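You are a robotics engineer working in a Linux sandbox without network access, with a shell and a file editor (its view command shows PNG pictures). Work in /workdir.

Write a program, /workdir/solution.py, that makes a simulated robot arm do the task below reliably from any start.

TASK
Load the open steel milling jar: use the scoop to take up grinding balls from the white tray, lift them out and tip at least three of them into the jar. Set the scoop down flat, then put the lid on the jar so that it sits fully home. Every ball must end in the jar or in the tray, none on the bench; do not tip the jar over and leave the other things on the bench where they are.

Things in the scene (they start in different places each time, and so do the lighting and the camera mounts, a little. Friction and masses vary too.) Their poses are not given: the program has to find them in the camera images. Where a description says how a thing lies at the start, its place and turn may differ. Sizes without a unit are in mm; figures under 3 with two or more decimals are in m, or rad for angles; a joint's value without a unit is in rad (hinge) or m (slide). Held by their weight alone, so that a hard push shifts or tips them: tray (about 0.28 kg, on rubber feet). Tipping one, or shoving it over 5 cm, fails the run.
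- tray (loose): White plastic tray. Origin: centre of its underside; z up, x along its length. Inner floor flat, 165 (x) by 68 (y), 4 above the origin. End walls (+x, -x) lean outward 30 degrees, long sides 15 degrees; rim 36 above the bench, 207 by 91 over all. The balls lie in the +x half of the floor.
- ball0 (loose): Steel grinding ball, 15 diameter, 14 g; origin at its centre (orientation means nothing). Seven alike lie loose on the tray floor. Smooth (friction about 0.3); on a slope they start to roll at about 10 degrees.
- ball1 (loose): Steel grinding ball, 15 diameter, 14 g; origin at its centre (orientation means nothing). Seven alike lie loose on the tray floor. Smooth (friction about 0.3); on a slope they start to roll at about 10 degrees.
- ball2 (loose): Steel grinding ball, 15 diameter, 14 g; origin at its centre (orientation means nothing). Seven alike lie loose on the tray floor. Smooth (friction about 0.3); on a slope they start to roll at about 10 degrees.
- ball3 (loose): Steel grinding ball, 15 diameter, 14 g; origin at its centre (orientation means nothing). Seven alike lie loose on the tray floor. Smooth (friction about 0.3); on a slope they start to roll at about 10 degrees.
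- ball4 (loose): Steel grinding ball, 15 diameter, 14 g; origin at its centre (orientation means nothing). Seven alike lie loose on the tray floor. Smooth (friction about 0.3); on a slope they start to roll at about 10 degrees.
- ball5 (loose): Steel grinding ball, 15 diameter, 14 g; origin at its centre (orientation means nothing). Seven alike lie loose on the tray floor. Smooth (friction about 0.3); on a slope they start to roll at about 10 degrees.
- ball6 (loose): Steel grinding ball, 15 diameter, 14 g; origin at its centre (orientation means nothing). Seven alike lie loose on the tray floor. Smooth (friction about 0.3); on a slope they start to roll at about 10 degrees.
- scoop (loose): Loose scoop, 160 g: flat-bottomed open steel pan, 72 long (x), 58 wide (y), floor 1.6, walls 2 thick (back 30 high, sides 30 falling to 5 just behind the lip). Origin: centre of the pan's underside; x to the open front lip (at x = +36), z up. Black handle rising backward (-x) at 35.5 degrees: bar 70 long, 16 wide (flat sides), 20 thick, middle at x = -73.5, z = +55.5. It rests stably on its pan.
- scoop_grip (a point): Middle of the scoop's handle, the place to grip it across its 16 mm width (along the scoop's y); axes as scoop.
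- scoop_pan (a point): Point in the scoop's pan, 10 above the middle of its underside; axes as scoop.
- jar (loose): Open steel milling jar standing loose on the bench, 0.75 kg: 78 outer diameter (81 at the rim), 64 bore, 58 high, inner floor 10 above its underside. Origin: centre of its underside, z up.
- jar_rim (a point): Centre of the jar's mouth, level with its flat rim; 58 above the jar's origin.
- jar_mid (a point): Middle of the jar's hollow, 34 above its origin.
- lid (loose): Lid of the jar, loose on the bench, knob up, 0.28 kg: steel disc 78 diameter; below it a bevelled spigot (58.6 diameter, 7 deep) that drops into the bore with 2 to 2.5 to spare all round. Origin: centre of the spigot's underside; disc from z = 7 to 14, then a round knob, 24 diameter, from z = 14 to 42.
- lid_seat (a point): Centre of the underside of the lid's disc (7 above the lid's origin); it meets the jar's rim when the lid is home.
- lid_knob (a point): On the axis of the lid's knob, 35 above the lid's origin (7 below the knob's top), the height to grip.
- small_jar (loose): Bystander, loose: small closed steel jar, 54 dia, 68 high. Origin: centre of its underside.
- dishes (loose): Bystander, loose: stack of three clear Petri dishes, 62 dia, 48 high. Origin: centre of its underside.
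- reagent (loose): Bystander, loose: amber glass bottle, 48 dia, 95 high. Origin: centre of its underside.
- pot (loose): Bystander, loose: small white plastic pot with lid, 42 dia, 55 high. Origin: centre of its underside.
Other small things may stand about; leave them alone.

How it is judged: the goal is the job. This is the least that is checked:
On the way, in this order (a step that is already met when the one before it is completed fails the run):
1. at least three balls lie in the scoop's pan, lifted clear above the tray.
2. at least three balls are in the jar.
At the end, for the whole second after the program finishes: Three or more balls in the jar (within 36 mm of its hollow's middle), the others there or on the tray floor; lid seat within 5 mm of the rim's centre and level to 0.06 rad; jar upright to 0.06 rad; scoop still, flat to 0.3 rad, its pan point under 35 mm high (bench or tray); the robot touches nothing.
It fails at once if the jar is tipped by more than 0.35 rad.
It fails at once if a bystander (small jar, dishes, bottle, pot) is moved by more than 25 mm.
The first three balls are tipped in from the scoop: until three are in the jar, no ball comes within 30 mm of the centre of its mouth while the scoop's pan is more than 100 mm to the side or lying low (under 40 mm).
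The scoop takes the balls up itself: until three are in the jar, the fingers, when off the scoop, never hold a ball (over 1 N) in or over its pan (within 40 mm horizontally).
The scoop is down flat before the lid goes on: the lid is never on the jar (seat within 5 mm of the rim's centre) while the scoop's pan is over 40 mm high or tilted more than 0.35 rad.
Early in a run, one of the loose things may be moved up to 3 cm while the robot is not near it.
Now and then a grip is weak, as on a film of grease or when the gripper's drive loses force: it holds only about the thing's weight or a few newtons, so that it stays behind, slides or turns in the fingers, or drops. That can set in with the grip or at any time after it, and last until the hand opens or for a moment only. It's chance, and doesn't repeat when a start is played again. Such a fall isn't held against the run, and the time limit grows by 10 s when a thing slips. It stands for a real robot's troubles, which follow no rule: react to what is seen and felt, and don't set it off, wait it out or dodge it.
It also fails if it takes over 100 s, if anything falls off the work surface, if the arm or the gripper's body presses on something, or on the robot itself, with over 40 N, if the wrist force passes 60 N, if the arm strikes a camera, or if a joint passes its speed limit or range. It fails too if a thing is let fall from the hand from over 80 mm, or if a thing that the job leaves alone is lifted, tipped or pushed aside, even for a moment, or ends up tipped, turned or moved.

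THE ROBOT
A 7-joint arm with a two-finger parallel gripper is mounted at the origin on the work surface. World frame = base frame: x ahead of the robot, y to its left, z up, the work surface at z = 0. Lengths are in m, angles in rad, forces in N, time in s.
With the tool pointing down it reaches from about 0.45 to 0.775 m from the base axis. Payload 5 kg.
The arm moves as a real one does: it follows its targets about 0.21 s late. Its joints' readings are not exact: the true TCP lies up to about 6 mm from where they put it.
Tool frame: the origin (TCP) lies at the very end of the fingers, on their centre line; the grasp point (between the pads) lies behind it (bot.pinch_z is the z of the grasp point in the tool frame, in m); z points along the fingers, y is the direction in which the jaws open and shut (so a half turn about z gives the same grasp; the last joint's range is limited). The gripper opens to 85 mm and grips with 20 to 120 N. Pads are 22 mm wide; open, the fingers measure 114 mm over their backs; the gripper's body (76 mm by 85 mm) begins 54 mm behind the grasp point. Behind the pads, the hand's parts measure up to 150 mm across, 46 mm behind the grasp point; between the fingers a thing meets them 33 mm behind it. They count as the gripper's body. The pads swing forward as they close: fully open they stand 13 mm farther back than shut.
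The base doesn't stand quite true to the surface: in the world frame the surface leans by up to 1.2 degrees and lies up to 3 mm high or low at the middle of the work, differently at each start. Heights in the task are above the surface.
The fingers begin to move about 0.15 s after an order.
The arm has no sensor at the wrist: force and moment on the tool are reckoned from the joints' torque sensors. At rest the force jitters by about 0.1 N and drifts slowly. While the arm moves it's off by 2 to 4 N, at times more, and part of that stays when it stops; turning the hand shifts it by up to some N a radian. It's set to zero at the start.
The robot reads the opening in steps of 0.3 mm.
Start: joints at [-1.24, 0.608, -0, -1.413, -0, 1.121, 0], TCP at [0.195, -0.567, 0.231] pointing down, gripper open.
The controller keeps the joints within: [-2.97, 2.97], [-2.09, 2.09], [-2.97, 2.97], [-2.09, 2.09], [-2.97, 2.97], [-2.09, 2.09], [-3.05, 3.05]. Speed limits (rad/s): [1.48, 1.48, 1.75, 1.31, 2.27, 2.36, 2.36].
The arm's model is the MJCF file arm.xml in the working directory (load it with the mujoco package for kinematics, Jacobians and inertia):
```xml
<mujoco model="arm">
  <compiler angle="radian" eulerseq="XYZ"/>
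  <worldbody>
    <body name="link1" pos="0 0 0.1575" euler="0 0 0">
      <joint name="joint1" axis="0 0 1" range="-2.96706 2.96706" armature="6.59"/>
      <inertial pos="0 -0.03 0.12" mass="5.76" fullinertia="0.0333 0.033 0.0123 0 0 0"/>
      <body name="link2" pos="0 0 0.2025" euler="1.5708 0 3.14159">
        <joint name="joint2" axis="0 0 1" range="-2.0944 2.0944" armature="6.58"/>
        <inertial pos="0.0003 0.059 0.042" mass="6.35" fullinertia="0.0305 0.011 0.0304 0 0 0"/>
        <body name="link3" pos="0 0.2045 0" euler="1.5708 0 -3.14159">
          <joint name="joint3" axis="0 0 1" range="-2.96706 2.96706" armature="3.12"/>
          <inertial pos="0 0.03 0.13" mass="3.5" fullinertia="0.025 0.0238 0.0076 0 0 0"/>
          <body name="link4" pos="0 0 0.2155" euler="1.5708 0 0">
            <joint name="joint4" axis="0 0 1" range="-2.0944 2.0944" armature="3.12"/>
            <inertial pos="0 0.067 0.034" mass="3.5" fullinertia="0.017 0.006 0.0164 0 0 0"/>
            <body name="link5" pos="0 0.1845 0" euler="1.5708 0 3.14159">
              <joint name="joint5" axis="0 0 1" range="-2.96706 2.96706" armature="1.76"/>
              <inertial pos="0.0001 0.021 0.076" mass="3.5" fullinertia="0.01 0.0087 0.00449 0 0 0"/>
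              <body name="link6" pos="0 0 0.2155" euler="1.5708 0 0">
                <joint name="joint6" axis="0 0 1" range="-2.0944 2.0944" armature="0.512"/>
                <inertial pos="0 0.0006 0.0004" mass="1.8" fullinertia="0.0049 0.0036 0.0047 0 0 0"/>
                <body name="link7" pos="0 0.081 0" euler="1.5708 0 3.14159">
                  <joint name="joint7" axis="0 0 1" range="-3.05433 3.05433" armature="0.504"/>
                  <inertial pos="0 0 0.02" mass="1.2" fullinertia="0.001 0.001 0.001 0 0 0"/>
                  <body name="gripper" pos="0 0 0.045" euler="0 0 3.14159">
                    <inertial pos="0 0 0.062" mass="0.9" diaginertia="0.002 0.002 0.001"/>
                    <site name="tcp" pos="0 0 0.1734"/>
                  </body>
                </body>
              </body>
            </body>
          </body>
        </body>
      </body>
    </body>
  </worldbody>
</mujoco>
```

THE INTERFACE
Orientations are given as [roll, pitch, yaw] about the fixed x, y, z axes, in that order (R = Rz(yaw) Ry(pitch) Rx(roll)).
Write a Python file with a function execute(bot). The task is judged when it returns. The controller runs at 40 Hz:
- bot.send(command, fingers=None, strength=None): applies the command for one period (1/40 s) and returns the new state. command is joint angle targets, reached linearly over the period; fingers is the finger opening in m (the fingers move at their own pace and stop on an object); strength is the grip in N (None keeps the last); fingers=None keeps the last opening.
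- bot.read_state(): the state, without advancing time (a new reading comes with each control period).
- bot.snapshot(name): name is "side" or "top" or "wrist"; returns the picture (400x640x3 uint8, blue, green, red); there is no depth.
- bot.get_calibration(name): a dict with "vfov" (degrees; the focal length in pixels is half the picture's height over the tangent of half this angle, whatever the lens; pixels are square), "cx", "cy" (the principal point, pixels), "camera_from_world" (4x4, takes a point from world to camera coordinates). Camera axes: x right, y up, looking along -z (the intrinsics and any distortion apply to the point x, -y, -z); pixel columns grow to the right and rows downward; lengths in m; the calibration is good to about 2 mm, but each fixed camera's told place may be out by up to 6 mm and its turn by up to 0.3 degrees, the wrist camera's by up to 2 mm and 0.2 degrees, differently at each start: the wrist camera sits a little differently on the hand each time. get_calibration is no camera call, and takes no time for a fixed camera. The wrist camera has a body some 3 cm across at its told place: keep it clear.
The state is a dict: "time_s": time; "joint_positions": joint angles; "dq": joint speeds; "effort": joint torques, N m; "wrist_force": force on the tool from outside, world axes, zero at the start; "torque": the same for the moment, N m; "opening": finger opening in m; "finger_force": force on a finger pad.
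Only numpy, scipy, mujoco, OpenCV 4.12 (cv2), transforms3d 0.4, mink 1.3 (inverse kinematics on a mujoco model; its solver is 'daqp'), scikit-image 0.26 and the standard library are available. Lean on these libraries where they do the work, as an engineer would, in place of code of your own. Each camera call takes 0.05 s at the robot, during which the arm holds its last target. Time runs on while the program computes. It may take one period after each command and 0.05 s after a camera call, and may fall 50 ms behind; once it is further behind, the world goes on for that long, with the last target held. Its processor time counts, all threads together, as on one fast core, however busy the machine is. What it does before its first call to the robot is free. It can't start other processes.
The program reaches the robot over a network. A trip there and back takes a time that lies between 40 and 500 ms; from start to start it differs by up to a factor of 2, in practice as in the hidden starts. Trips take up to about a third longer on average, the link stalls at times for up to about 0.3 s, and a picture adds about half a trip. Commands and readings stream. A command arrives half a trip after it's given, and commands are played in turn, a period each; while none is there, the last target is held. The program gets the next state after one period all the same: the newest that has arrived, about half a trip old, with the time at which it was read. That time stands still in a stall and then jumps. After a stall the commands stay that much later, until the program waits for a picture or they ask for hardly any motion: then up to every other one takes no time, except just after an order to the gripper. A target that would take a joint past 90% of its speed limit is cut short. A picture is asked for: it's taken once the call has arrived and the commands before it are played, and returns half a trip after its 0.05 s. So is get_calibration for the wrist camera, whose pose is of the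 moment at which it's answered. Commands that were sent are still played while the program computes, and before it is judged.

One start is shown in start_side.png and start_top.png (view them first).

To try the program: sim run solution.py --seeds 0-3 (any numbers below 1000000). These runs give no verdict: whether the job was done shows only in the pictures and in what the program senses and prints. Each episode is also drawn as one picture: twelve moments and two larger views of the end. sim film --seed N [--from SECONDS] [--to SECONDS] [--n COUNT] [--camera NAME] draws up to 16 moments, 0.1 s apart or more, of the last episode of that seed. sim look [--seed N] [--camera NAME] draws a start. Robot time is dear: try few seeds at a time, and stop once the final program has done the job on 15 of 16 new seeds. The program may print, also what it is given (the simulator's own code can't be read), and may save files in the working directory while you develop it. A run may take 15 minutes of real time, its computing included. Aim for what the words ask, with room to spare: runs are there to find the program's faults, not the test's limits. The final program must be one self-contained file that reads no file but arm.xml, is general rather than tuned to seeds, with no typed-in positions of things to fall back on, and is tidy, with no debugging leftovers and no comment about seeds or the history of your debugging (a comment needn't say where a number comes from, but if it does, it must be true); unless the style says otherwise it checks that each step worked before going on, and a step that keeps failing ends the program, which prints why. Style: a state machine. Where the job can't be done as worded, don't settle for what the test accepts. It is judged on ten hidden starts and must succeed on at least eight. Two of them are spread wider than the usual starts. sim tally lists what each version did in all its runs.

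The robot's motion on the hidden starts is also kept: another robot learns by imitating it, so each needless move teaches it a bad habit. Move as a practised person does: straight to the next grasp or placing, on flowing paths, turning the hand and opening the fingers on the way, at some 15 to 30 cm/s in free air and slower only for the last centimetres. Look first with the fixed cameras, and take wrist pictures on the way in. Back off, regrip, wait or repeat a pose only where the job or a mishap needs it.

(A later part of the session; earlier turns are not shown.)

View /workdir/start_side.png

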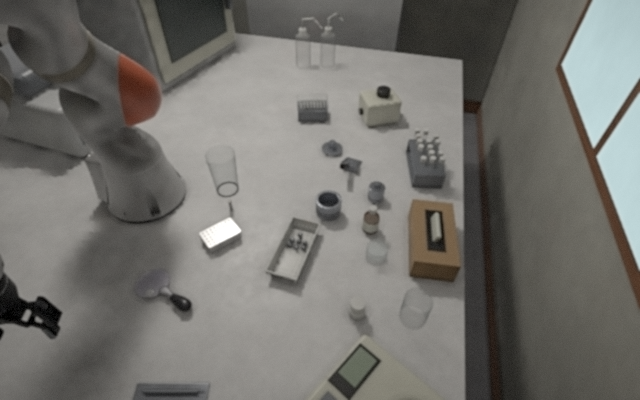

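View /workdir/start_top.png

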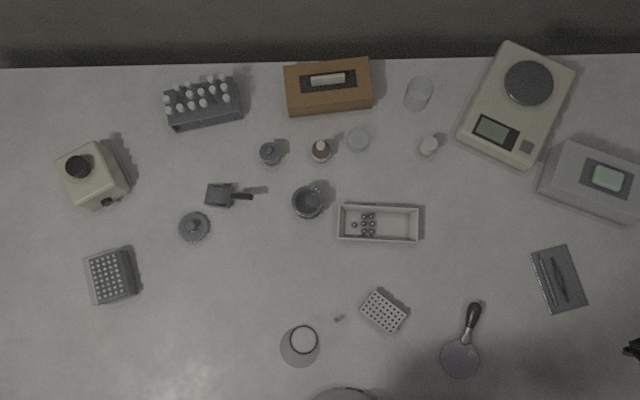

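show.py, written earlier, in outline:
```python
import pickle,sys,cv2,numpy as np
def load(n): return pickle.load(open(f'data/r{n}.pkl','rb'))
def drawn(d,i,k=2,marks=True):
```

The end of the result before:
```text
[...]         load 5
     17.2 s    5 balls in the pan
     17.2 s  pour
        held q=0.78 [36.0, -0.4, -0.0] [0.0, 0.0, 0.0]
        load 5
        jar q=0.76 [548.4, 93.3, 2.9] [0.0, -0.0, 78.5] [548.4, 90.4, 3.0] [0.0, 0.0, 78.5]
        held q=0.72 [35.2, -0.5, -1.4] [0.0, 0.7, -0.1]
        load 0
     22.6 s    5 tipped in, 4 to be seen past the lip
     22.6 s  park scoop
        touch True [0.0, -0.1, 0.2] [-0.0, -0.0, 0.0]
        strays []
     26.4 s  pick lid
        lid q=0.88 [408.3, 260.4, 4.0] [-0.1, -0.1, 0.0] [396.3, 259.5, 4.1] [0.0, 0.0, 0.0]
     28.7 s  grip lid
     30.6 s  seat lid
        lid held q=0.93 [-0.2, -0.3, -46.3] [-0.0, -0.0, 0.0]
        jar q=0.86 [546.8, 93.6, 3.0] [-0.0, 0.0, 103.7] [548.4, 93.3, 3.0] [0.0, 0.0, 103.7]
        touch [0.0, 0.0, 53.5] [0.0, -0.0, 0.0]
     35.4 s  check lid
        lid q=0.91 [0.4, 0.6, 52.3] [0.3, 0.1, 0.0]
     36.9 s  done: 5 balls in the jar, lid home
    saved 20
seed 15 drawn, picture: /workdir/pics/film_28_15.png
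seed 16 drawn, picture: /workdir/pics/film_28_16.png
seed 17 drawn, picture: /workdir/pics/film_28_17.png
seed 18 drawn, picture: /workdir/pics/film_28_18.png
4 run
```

```bash
cd /workdir && python show.py 22 1 3 4 5 6 7 8 9 10 11 12 13 && cp m.png m1.png; python - <<'EOF'
from show import *
d=load(19)
ims=[cv2.resize(drawn(d,i,3,m)[150:900,700:1250],None,fx=.85,fy=.85) for m in(True,False) for i in (3,4,5,6)]
cv2.imwrite('m.png',sheet(ims,4))
EOF
python plot.py 22 7 24
```

View /workdir/m1.png

View /workdir/m.png

View /workdir/p.png

View /workdir/pics/film_28_15.png

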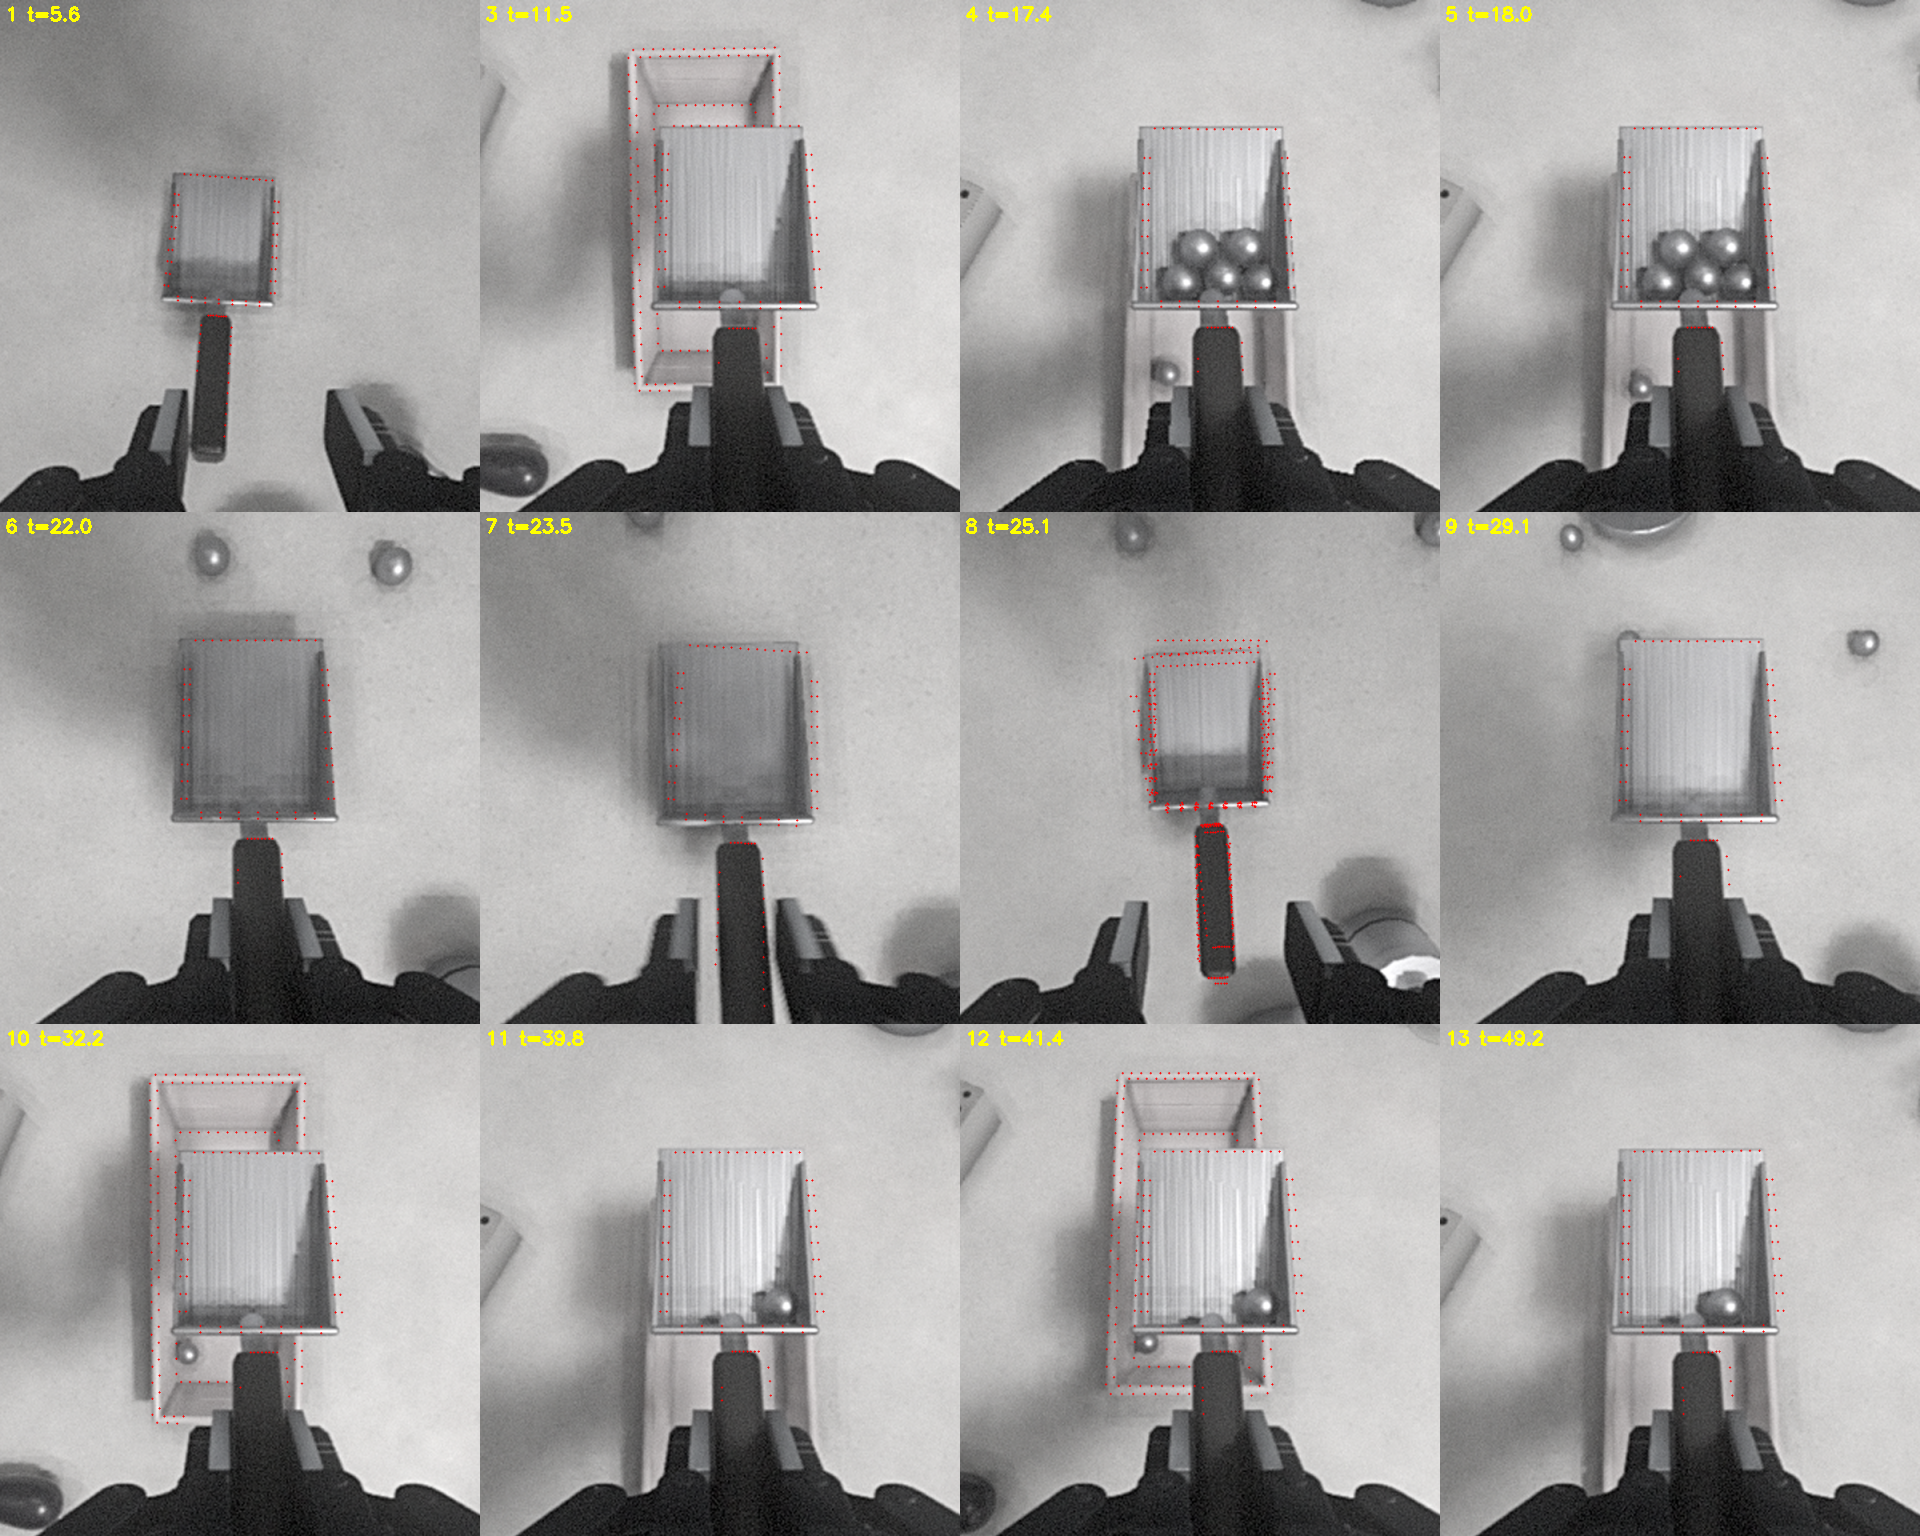

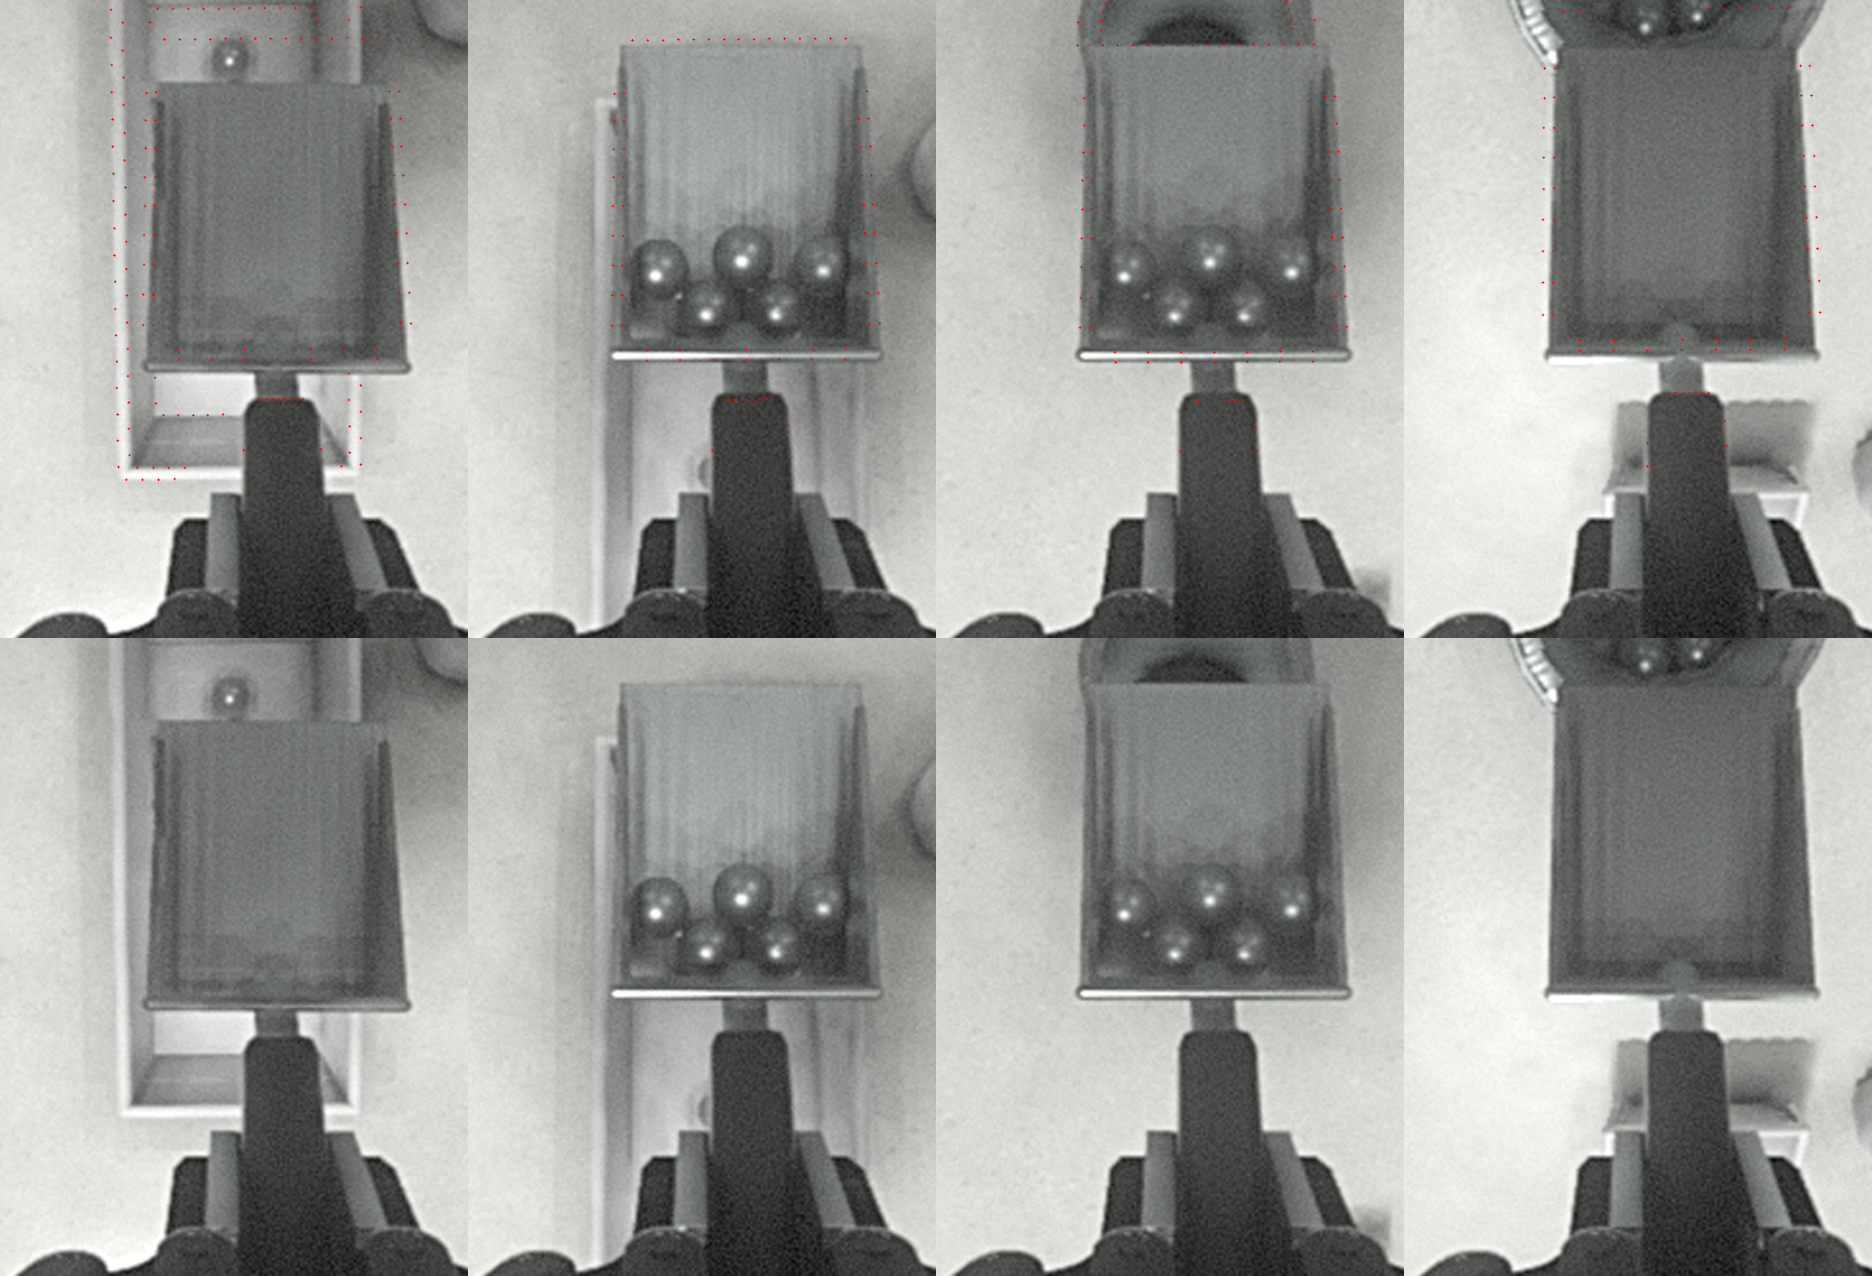

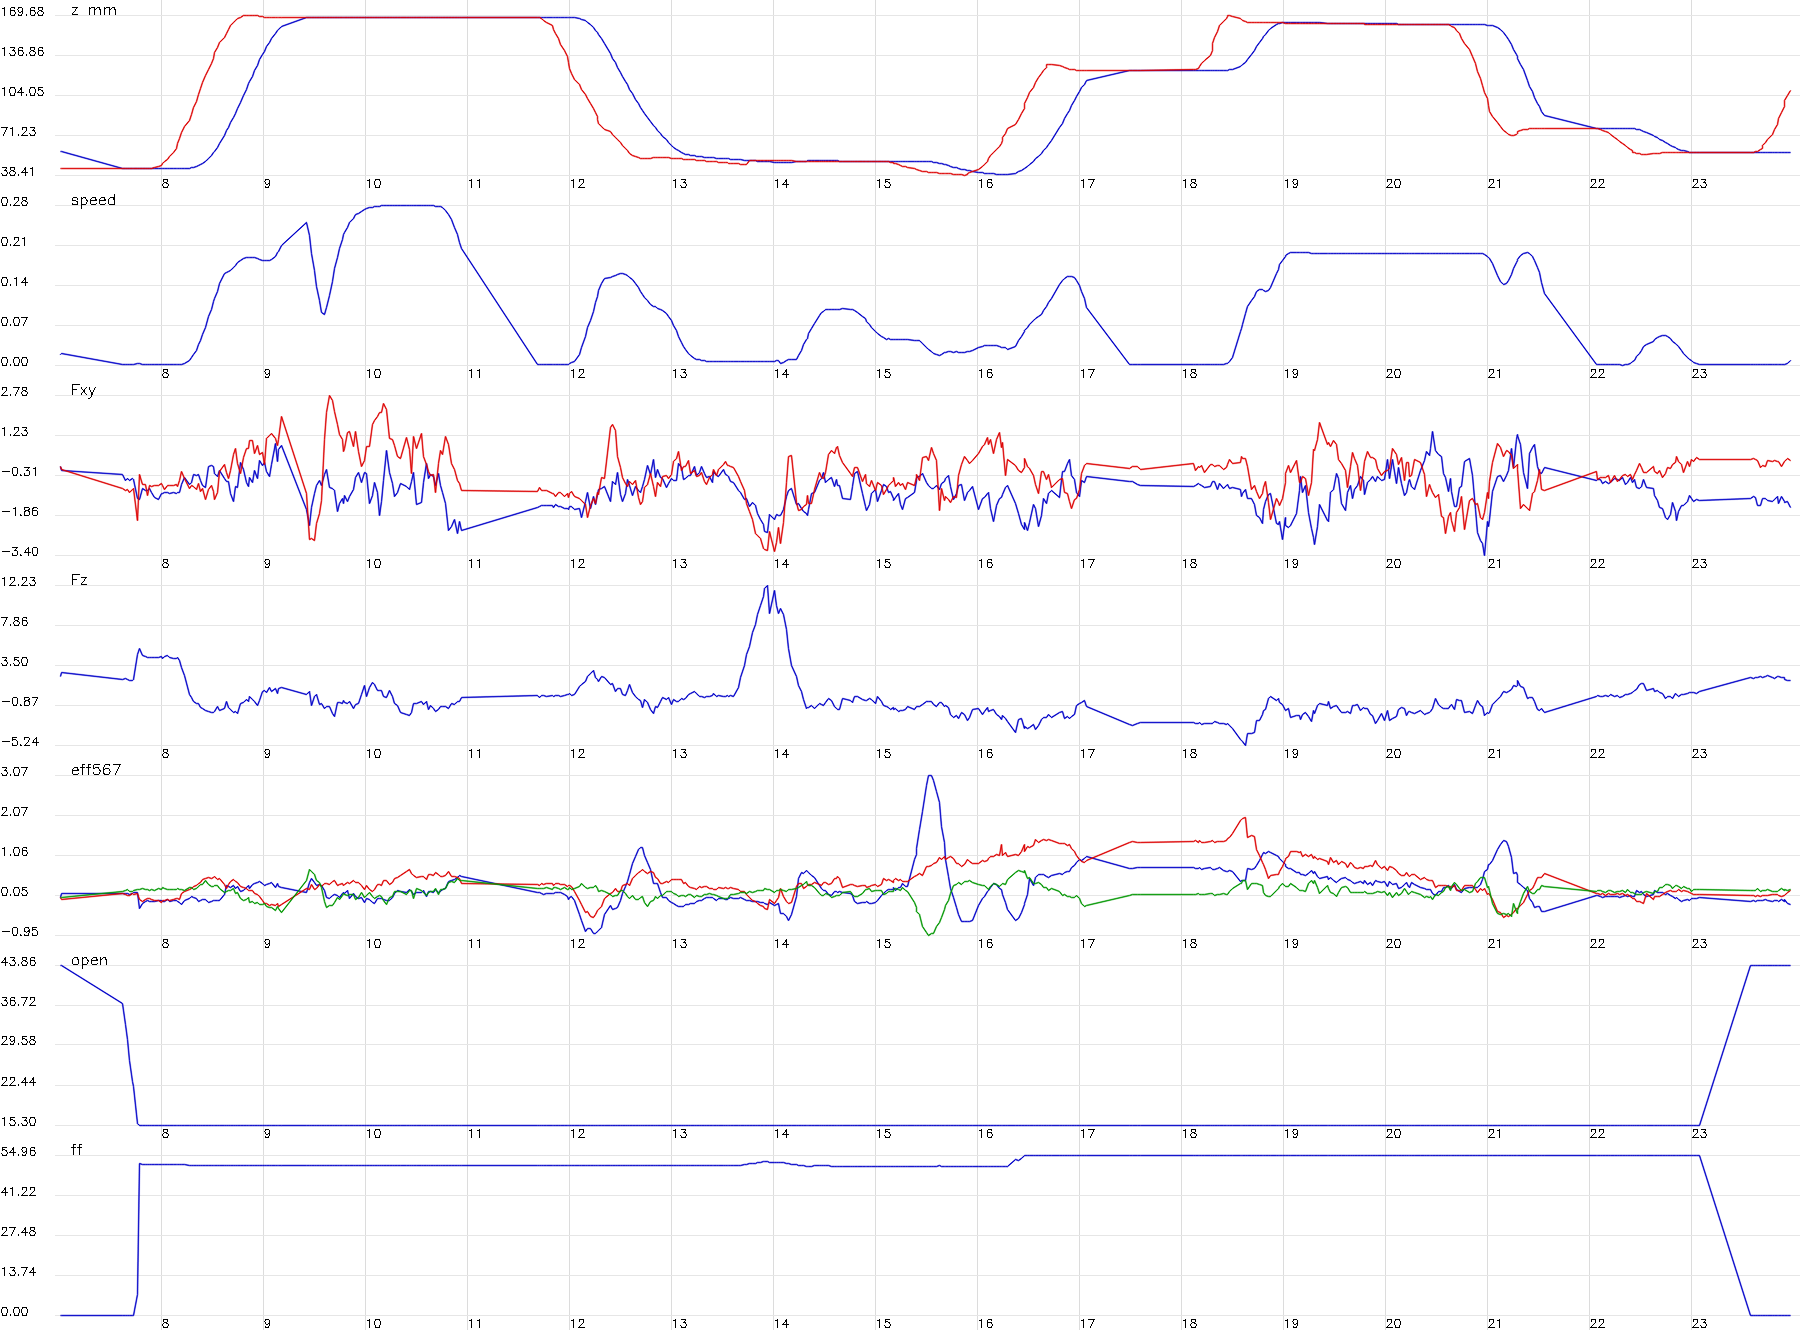

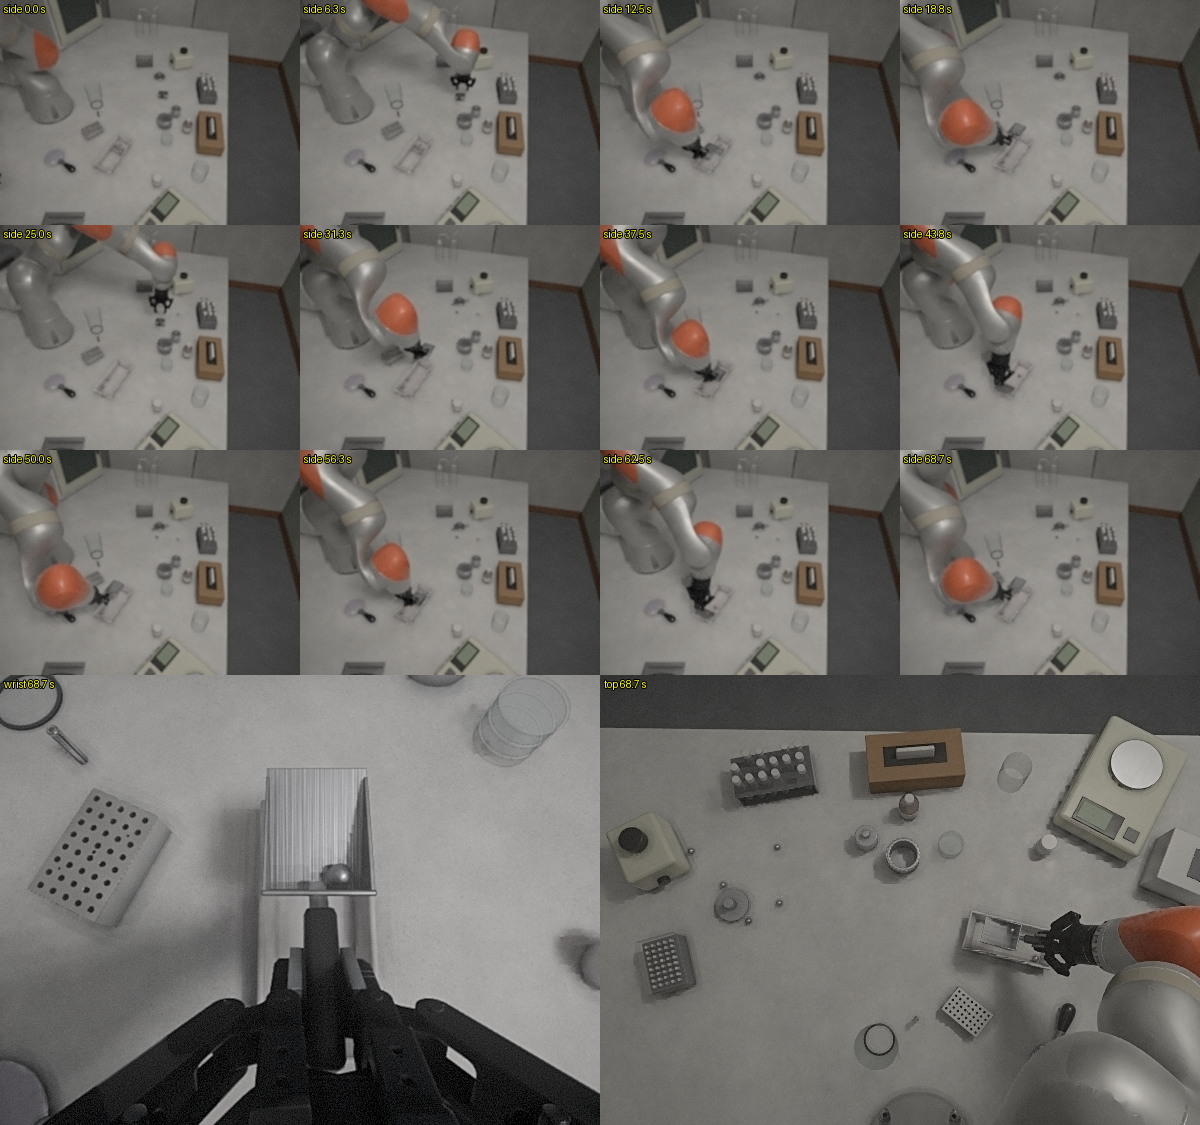

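```bash
cd /workdir && cat > gal.py <<'EOF'
from show import *
ims=[]
for n,i in [(n,i) for n in (0,1,2,3,4,5,6,8,9,10,11,16,17,19,20,22) for i in (3,6)]:
    d=load(n)
    if d['pics'][i][0]!='wrist': i+=1
    im=d['pics'][i][1][55:235,265:425]
    b=cv2.resize(cv2.convertScaleAbs(im,alpha=1.3),None,fx=1.55,fy=1.55,interpolation=2);cv2.putText(b,f'{n},{i}',(3,14),0,.5,(0,255,255),1);ims.append(b)
cv2.imwrite('m.png',sheet(ims,8))
EOF
python gal.py
```

View /workdir/m.png

```text
Traceback (most recent call last):
  File "/workdir/gal.py", line 5, in <module>
    if d['pics'][i][0]!='wrist': i+=1
       ~~~~~~~~~^^^
IndexError: list index out of range
```

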